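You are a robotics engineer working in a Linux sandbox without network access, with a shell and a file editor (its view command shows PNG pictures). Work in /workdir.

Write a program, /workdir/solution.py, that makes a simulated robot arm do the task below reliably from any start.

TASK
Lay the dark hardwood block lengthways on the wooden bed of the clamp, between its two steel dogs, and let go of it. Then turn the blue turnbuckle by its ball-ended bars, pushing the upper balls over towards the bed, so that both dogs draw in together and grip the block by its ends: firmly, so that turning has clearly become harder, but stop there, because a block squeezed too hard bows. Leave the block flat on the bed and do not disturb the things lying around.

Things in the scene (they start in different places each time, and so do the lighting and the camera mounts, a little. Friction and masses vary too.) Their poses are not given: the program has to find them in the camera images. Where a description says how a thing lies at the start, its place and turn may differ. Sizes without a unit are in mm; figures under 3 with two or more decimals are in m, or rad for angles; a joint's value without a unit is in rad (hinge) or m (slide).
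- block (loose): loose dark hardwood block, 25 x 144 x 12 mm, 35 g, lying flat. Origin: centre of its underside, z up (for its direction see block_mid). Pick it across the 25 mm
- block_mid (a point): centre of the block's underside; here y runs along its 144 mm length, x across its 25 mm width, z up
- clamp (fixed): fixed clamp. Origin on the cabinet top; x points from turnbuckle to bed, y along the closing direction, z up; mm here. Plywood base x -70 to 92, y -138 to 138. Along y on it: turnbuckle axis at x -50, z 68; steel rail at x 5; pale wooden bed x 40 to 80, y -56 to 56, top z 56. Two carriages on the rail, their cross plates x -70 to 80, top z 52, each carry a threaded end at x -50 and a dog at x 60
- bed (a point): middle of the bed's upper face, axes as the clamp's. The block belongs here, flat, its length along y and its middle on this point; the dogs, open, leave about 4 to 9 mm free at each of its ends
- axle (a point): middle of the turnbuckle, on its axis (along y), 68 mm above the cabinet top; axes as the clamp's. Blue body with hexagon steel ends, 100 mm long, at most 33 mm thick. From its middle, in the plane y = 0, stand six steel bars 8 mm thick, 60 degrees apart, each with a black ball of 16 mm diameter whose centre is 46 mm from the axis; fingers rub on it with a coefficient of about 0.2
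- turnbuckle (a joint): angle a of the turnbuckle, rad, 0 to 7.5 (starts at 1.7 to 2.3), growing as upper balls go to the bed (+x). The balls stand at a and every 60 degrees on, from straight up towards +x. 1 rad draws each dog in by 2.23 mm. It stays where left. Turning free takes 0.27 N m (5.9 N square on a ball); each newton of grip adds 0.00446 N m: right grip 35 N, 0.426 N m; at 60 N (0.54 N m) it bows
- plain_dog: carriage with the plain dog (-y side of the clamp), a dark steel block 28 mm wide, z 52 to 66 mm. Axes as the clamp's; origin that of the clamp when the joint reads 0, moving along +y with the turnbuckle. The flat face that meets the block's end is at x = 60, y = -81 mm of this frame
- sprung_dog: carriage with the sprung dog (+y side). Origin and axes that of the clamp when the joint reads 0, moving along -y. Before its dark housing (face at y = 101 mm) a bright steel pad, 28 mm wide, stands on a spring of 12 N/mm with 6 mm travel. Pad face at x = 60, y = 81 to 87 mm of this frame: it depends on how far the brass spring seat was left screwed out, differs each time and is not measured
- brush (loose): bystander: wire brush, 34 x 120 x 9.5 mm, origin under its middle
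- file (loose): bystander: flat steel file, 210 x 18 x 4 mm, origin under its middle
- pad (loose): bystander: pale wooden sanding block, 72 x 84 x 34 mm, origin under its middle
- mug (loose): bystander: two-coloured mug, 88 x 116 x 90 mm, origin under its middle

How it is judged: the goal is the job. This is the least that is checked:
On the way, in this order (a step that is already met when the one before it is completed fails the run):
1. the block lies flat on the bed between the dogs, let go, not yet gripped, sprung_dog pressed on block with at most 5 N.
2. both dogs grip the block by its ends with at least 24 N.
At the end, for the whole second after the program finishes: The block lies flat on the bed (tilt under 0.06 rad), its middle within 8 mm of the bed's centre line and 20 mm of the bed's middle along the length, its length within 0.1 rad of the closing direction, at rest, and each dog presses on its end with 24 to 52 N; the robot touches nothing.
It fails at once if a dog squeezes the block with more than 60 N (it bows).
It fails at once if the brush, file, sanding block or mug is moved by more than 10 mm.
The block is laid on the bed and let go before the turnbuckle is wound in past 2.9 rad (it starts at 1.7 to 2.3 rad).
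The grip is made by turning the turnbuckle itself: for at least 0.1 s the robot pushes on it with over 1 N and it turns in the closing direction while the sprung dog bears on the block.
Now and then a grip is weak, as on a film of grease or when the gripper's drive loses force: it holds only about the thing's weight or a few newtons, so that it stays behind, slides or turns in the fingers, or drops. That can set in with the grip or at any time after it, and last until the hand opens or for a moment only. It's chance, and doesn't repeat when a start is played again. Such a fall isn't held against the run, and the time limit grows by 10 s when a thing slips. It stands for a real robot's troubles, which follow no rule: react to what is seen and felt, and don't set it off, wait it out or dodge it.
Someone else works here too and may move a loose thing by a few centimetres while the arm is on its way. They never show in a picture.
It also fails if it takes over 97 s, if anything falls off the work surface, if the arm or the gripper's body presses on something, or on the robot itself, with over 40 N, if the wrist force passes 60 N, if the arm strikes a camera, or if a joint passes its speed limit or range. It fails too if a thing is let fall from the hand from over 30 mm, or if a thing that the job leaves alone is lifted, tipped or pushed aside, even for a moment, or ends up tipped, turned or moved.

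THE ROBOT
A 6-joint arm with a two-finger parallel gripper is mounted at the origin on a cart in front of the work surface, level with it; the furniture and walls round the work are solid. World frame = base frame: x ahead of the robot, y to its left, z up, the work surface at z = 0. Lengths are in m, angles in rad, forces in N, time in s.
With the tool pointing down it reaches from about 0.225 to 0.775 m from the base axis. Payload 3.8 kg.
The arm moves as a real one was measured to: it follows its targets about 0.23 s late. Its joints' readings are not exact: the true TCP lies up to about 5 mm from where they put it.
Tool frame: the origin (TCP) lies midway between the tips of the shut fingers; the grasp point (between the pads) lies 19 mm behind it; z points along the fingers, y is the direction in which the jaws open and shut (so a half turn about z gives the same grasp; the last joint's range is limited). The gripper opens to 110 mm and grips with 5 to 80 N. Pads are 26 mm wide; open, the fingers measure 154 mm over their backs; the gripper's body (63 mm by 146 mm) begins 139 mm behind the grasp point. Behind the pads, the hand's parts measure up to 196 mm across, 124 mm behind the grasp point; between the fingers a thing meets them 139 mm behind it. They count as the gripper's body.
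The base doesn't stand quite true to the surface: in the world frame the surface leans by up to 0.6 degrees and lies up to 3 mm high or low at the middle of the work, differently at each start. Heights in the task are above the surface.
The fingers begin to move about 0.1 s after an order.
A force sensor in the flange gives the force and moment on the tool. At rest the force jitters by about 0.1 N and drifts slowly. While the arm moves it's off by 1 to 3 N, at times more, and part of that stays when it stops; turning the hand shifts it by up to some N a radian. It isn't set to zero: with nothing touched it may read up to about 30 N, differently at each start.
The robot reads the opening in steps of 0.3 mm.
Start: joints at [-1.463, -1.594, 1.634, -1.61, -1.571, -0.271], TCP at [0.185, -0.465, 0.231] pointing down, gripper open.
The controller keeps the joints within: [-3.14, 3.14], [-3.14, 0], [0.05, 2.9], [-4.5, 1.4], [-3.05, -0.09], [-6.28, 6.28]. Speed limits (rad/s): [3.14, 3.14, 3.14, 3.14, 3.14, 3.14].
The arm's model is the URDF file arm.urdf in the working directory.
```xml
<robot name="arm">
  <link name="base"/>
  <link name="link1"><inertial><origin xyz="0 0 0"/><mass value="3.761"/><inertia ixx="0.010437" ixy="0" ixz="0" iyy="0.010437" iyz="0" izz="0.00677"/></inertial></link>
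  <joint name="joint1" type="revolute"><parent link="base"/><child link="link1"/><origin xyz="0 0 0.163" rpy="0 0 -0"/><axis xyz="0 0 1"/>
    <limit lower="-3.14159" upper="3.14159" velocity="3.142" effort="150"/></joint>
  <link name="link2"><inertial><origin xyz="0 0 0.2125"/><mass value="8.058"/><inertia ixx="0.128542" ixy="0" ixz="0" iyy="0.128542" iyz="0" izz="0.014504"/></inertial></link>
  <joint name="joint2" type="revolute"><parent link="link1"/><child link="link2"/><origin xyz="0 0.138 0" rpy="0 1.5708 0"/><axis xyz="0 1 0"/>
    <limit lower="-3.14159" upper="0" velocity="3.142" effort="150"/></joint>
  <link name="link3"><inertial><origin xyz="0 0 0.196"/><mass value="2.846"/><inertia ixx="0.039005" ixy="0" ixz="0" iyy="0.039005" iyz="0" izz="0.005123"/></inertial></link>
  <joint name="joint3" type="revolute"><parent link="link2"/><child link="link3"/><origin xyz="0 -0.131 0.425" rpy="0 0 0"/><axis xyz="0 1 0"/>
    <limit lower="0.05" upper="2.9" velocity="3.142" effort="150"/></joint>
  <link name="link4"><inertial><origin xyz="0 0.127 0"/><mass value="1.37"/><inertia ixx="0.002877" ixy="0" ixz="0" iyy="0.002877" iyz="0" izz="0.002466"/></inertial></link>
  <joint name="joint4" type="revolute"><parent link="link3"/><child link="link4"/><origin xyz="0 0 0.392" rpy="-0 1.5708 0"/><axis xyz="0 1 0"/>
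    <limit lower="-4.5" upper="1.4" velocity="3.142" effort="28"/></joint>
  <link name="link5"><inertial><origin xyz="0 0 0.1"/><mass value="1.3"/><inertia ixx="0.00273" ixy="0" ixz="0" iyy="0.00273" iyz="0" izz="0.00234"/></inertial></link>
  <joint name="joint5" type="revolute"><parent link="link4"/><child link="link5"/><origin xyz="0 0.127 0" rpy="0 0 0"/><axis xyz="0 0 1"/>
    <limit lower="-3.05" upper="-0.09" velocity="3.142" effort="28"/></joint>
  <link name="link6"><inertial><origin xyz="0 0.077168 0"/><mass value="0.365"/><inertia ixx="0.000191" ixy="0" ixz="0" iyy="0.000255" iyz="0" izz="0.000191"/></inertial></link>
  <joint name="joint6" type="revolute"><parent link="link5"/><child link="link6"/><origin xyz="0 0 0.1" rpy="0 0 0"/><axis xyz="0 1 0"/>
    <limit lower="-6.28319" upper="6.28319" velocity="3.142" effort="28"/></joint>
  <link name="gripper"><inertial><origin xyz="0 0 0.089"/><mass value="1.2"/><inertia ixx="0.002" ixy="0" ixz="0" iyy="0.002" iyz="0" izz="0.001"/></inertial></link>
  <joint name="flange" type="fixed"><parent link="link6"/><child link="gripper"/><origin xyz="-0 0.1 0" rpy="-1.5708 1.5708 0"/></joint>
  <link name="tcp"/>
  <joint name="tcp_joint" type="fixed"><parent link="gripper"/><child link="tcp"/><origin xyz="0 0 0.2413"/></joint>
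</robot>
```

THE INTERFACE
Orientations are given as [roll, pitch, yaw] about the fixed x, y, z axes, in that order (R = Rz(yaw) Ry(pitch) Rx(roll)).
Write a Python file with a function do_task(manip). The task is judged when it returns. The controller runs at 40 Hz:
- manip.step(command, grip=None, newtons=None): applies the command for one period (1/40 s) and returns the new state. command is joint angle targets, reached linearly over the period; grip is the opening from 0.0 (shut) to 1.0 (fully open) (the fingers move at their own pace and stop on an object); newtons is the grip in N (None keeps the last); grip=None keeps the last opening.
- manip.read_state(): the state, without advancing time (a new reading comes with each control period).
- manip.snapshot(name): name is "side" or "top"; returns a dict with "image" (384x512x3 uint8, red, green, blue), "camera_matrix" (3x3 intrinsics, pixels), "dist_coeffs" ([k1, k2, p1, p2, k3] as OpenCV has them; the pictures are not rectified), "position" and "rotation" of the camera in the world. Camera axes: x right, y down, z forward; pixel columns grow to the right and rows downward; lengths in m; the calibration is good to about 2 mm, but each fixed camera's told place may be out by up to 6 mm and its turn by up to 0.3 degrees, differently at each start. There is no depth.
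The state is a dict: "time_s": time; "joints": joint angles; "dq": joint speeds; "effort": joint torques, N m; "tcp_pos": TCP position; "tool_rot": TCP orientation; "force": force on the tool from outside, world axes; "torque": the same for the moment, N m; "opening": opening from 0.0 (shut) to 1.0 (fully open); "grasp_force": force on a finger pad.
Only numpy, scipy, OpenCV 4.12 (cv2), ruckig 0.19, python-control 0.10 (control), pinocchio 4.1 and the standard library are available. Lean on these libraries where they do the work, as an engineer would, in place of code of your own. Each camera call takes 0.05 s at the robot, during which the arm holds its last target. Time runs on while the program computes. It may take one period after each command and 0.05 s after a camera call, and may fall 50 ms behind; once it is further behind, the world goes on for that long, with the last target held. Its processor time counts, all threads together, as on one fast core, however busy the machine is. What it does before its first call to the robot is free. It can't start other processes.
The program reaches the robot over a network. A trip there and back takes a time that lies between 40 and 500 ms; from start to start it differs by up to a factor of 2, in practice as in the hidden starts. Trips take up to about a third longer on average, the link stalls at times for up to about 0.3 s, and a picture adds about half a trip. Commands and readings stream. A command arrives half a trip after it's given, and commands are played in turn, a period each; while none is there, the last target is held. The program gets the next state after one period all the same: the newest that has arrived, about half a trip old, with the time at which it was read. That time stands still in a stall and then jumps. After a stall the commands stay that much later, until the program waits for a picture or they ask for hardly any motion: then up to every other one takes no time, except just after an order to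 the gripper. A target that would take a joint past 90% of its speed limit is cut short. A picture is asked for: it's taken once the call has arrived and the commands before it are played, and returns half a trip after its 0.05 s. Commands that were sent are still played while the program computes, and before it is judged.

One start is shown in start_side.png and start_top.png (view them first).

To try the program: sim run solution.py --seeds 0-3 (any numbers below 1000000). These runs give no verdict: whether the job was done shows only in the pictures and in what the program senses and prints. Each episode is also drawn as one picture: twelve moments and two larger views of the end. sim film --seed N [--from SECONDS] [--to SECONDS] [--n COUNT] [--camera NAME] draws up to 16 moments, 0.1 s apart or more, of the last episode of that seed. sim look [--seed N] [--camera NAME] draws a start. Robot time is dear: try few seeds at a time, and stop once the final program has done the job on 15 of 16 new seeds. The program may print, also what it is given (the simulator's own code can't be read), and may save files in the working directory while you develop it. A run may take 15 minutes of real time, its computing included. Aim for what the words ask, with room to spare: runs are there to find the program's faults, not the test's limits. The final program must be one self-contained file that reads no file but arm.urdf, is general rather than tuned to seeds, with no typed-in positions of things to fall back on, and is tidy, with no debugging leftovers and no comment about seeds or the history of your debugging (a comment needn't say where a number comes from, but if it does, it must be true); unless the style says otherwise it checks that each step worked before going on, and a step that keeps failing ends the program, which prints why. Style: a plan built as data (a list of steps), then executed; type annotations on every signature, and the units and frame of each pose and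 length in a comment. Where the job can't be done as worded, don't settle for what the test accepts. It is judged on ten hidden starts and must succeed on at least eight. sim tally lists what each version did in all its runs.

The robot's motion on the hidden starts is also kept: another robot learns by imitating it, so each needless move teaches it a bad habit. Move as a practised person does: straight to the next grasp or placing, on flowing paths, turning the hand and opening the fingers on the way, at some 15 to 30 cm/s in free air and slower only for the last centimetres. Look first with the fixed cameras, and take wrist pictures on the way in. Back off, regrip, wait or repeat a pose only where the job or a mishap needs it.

View /workdir/start_side.png

View /workdir/start_top.png

```bash
cd /workdir; ls -la; sim --help; sim run --help; nproc; python -V; python -c "import matplotlib; print(matplotlib.__version__)"
```

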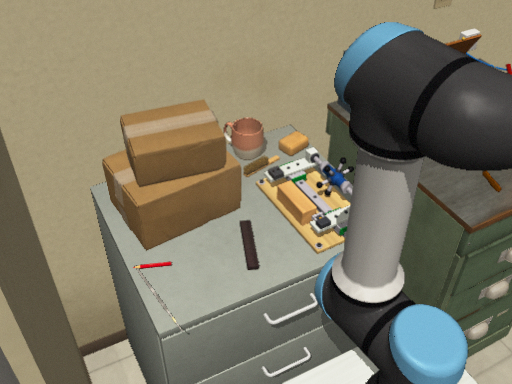

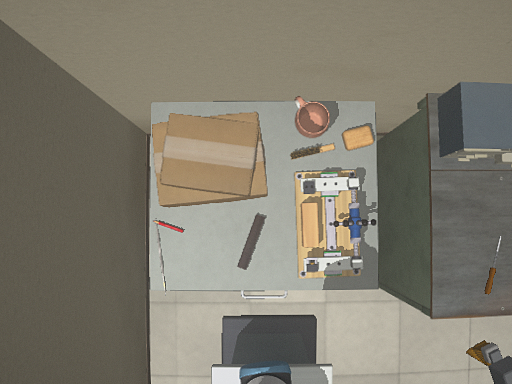

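```text
total 616
drwxr-xr-x  3 agent agent   4096 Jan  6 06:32 .
drwxr-xr-x 23 root  root    4096 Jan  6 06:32 ..
-rw-r--r--  1 agent agent   2853 Jan  1  1970 arm.urdf
drwxr-xr-x  2 agent agent   4096 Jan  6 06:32 pics
-rw-r--r--  1 agent agent 315771 Jan  1  1970 start_side.png
-rw-r--r--  1 agent agent 291214 Jan  1  1970 start_top.png
usage: sim [-h] {run,look,film,tally} ...

positional arguments:
  {run,look,film,tally}

options:
  -h, --help            show this help message and exit
usage: sim run [-h] [--seeds SEEDS] [--film] program

positional arguments:
  program

options:
  -h, --help     show this help message and exit
  --seeds SEEDS
  --film
4
Python 3.13.15
3.11.2
```

```bash
cd /workdir; ls pics; sim look --help; sim film --help; sim tally; for s in 0 1 2 3; do sim look --seed $s; done; ls pics
```

```text
usage: sim look [-h] [--seed SEED] [--camera CAMERA]

options:
  -h, --help       show this help message and exit
  --seed SEED
  --camera CAMERA
usage: sim film [-h] [--seed SEED] [--from START] [--to STOP] [--n N]
                [--camera CAMERA]

options:
  -h, --help       show this help message and exit
  --seed SEED
  --from START
  --to STOP
  --n N
  --camera CAMERA
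no runs yet
picture: /workdir/pics/look_1.png
picture: /workdir/pics/look_2.png
picture: /workdir/pics/look_3.png
picture: /workdir/pics/look_4.png
look_1.png
look_2.png
look_3.png
look_4.png
```

View /workdir/pics/look_1.png

View /workdir/pics/look_2.png

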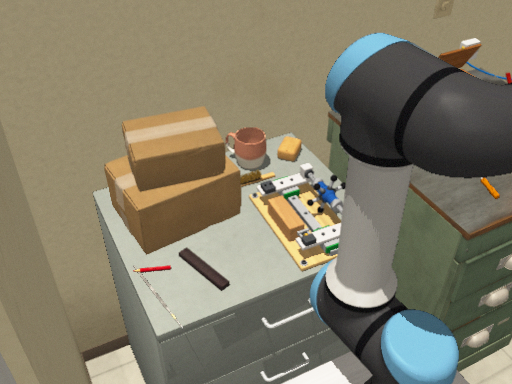

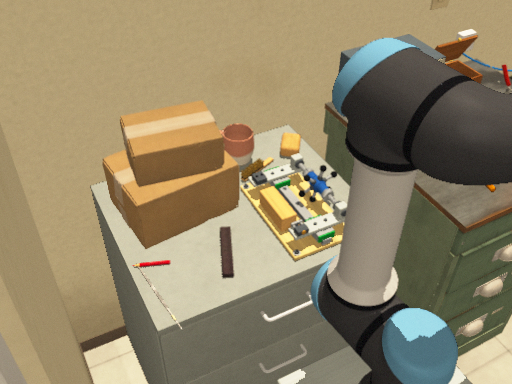

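```bash
cd /workdir; mkdir -p data; cat > cap.py <<'E'
import pickle,time,numpy as np,os
def do_task(manip):
    s=manip.read_state()
    d={'s':s}
    for n in('top','side'):
        d[n]=manip.snapshot(n); print(n,manip.read_state()['time_s'])
    d['top2']=manip.snapshot('top')
    k=len(os.listdir('/workdir/data'))
    pickle.dump(d,open(f'/workdir/data/c{int(abs(d["top"]["position"][0])*1e7)}.pkl','wb'))
    print(s)
    for n in('top','side'): print({k:v for k,v in d[n].items() if k!='image'})
E
sim run cap.py --seeds 0-5; ls data pics
```

```text
seed 0: ran (1.89 s)
  peaks (forces smoothed over 0.04 s; joint_speed as a share of its limit): {'wrist_N': 0.03, 'joint_speed': 0.0}
  printed:
    top 0.15
    side 0.3667
    {'time_s': 0.0, 'joints': array([-1.463304, -1.594296,  1.633812, -1.610304, -1.5708  , -0.271308]), 'dq': array([ 0.00058491, -0.0002793 , -0.00084185, -0.00056198, -0.00065485,
            0.00014167]), 'effort': array([-8.53937433e-02, -2.34308416e+01, -2.45635652e+01, -2.82342451e+00,
           -9.00499125e-03,  5.70237495e-03]), 'tcp_pos': array([ 0.18490524, -0.46454831,  0.23109558]), 'tool_rot': array([-3.14159135e+00, -9.00659955e-06,  1.94959665e+00]), 'force': array([ 2.99410808,  5.47680117, -9.15591582]), 'torque': array([ 0.193658  , -0.19167155, -0.05041014]), 'grasp_force': 0.0, 'opening': 1.000524886877828}
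    {'camera_matrix': array([[530.77278857,   0.        , 260.21942739],
           [  0.        , 530.77278857, 188.70161668],
           [  0.        ,   0.        ,   1.        ]]), 'dist_coeffs': array([-0.19611715,  0.        ,  0.        ,  0.        ,  0.        ]), 'position': array([0.52812713, 0.03656006, 1.38482439]), 'rotation': array([-3.07149139,  0.00396522, -1.56811358])}
    {'camera_matrix': array([[556.73102261,   0.        , 239.99568411],
           [  0.        , 556.73102261, 187.86439956],
           [  0.        ,   0.        ,   1.        ]]), 'dist_coeffs': array([-0.06584834,  0.        ,  0.        ,  0.        ,  0.        ]), 'position': array([-0.3152904 ,  0.44460856,  0.92869508]), 'rotation': array([-2.27420447,  0.01926842, -2.02826672])}
seed 1: ran (1.84 s)
  peaks (forces smoothed over 0.04 s; joint_speed as a share of its limit): {'wrist_N': 0.03, 'joint_speed': 0.0}
  printed:
    top 0.1333
    side 0.3167
    {'time_s': 0.0, 'joints': array([-1.463304, -1.594296,  1.6338  , -1.610304, -1.5708  , -0.271296]), 'dq': array([-3.06743498e-04,  9.14636652e-05, -1.67352120e-03,  7.91075557e-04,
            7.42328078e-04,  7.92819132e-04]), 'effort': array([ 2.11237822e-01, -2.36733618e+01, -2.45372174e+01, -2.80739216e+00,
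            2.94677807e-02,  1.32537693e-02]), 'tcp_pos': array([ 0.1849057 , -0.46455257,  0.23110148]), 'tool_rot': array([-3.14158813e+00,  2.55450898e-06,  1.94958465e+00]), 'force': array([ 0.73881659, -5.41931513, -2.36632221]), 'torque': array([-0.05779745, -0.00165296, -0.0005224 ]), 'grasp_force': 0.0, 'opening': 1.000524886877828}
    {'camera_matrix': array([[530.77278857,   0.        , 260.21942739],
           [  0.        , 530.77278857, 188.70161668],
           [  0.        ,   0.        ,   1.        ]]), 'dist_coeffs': array([-0.19611715,  0.        ,  0.        ,  0.        ,  0.        ]), 'position': array([0.53907205, 0.03433171, 1.37807187]), 'rotation': array([-3.1040914 , -0.00639676, -1.59004846])}
    {'camera_matrix': array([[556.73102261,   0.        , 239.99568411],
           [  0.        , 556.73102261, 187.86439956],
           [  0.        ,   0.        ,   1.        ]]), 'dist_coeffs': array([-0.06584834,  0.        ,  0.        ,  0.        ,  0.        ]), 'position': array([-0.28999546,  0.45528306,  0.9538352 ]), 'rotation': array([-2.30264567e+00,  1.27610435e-03, -2.04262117e+00])}
seed 2: ran (1.74 s)
  peaks (forces smoothed over 0.04 s; joint_speed as a share of its limit): {'wrist_N': 0.03, 'joint_speed': 0.0}
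  printed:
    top 0.1167
    side 0.2583
    {'time_s': 0.0, 'joints': array([-1.463292, -1.594296,  1.6338  , -1.610304, -1.5708  , -0.271296]), 'dq': array([-0.00067527, -0.00023941,  0.0001399 ,  0.00048962,  0.00070956,
           -0.00110389]), 'effort': array([-1.53220699e-01, -2.34120187e+01, -2.45680920e+01, -2.82686811e+00,
           -1.30097558e-02, -1.02985388e-02]), 'tcp_pos': array([ 0.18491128, -0.46455035,  0.23110148]), 'tool_rot': array([-3.14158813e+00,  2.55450898e-06,  1.94959665e+00]), 'force': array([-0.22634602, -1.90220588, -7.91008474]), 'torque': array([-0.01828061,  0.1159064 , -0.02610632]), 'grasp_force': 0.0, 'opening': 1.000524886877828}
    {'camera_matrix': array([[530.77278857,   0.        , 260.21942739],
           [  0.        , 530.77278857, 188.70161668],
           [  0.        ,   0.        ,   1.        ]]), 'dist_coeffs': array([-0.19611715,  0.        ,  0.        ,  0.        ,  0.        ]), 'position': array([0.51146155, 0.0162971 , 1.40564018]), 'rotation': array([-3.07248828,  0.01183875, -1.60019392])}
    {'camera_matrix': array([[556.73102261,   0.        , 239.99568411],
           [  0.        , 556.73102261, 187.86439956],
           [  0.        ,   0.        ,   1.        ]]), 'dist_coeffs': array([-0.06584834,  0.        ,  0.        ,  0.        ,  0.        ]), 'position': array([-0.29444695,  0.44317348,  0.94252694]), 'rotation': array([-2.28007691,  0.02797763, -2.0070656 ])}
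seed 3: ran (1.71 s)
  peaks (forces smoothed over 0.04 s; joint_speed as a share of its limit): {'wrist_N': 0.03, 'joint_speed': 0.0}
  printed:
    top 0.1083
    side 0.2417
    {'time_s': 0.0, 'joints': array([-1.463292, -1.594296,  1.6338  , -1.610304, -1.570788, -0.271296]), 'dq': array([-9.05902325e-05,  7.68783773e-04, -1.28020440e-04,  1.36403443e-04,
           -3.69816489e-04, -6.42208273e-04]), 'effort': array([-2.67179932e-01, -2.36418978e+01, -2.45528339e+01, -2.79788848e+00,
           -2.66162029e-02, -2.03690781e-03]), 'tcp_pos': array([ 0.18491535, -0.46454991,  0.23110148]), 'tool_rot': array([3.14158562e+00, 5.77027209e-06, 1.94959665e+00]), 'force': array([2.64531507, 0.12556216, 0.51306527]), 'torque': array([-0.00097521, -0.03182594, -0.0167827 ]), 'grasp_force': 0.0, 'opening': 1.000524886877828}
    {'camera_matrix': array([[530.77278857,   0.        , 260.21942739],
           [  0.        , 530.77278857, 188.70161668],
           [  0.        ,   0.        ,   1.        ]]), 'dist_coeffs': array([-0.19611715,  0.        ,  0.        ,  0.        ,  0.        ]), 'position': array([0.51529038, 0.02159656, 1.39812108]), 'rotation': array([-3.07826016,  0.00617753, -1.58326266])}
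    {'camera_matrix': array([[556.73102261,   0.        , 239.99568411],
           [  0.        , 556.73102261, 187.86439956],
           [  0.        ,   0.        ,   1.        ]]), 'dist_coeffs': array([-0.06584834,  0.        ,  0.        ,  0.        ,  0.        ]), 'position': array([-0.32509825,  0.44456668,  0.92810795]), 'rotation': array([-2.27348533, -0.01880307, -1.9676013 ])}
seed 4: ran (1.71 s)
  peaks (forces smoothed over 0.04 s; joint_speed as a share of its limit): {'wrist_N': 0.03, 'joint_speed': 0.0}
  printed:
    top 0.1167
    side 0.25
    {'time_s': 0.0, 'joints': array([-1.463292, -1.594296,  1.6338  , -1.610292, -1.5708  , -0.271296]), 'dq': array([-0.00038224,  0.00012616, -0.00010005, -0.00081861, -0.00023889,
            0.00016776]), 'effort': array([ 1.74965503e-01, -2.37606784e+01, -2.45440572e+01, -2.80072307e+00,
           -3.46712583e-03, -7.80823002e-03]), 'tcp_pos': array([ 0.18491084, -0.46454628,  0.23110028]), 'tool_rot': array([-3.14159135e+00, -9.00658386e-06,  1.94959665e+00]), 'force': array([-6.73805309, -0.68745487, -1.96694262]), 'torque': array([-0.00809181,  0.22229811, -0.03608077]), 'grasp_force': 0.0, 'opening': 1.000524886877828}
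    {'camera_matrix': array([[530.77278857,   0.        , 260.21942739],
           [  0.        , 530.77278857, 188.70161668],
           [  0.        ,   0.        ,   1.        ]]), 'dist_coeffs': array([-0.19611715,  0.        ,  0.        ,  0.        ,  0.        ]), 'position': array([0.53793371, 0.03421066, 1.37759107]), 'rotation': array([-3.07480316, -0.0081808 , -1.60367354])}
    {'camera_matrix': array([[556.73102261,   0.        , 239.99568411],
           [  0.        , 556.73102261, 187.86439956],
           [  0.        ,   0.        ,   1.        ]]), 'dist_coeffs': array([-0.06584834,  0.        ,  0.        ,  0.        ,  0.        ]), 'position': array([-0.30325772,  0.45771137,  0.95488214]), 'rotation': array([-2.27600305, -0.02206954, -2.00358625])}
seed 5: ran (1.87 s)
  peaks (forces smoothed over 0.04 s; joint_speed as a share of its limit): {'wrist_N': 0.02, 'joint_speed': 0.0}
  printed:
    top 0.15
    side 0.3333
    {'time_s': 0.0, 'joints': array([-1.463292, -1.594308,  1.6338  , -1.610304, -1.5708  , -0.271308]), 'dq': array([ 0.00044817,  0.00113606,  0.00015633, -0.0012846 ,  0.00068412,
            0.00015177]), 'effort': array([-1.43935639e-01, -2.33697205e+01, -2.45917614e+01, -2.81956316e+00,
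           -2.51153058e-02,  6.62126289e-03]), 'tcp_pos': array([ 0.18491119, -0.46454954,  0.23110726]), 'tool_rot': array([-3.14158491e+00,  1.41155089e-05,  1.94960865e+00]), 'force': array([ 1.13767767, -6.3997546 , -1.29314427]), 'torque': array([-0.36085831, -0.10248745,  0.18012638]), 'grasp_force': 0.0, 'opening': 1.000524886877828}
    {'camera_matrix': array([[530.77278857,   0.        , 260.21942739],
           [  0.        , 530.77278857, 188.70161668],
           [  0.        ,   0.        ,   1.        ]]), 'dist_coeffs': array([-0.19611715,  0.        ,  0.        ,  0.        ,  0.        ]), 'position': array([0.50453476, 0.0199061 , 1.40332922]), 'rotation': array([-3.06346544,  0.00622635, -1.59066029])}
    {'camera_matrix': array([[556.73102261,   0.        , 239.99568411],
           [  0.        , 556.73102261, 187.86439956],
           [  0.        ,   0.        ,   1.        ]]), 'dist_coeffs': array([-0.06584834,  0.        ,  0.        ,  0.        ,  0.        ]), 'position': array([-0.28673984,  0.43654368,  0.93544899]), 'rotation': array([-2.30015658,  0.02575842, -2.0103691 ])}
6 run
data:
c5045347.pkl
c5114615.pkl
c5152903.pkl
c5281271.pkl
c5379337.pkl
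c5390720.pkl

pics:
look_1.png
look_2.png
look_3.png
look_4.png
```

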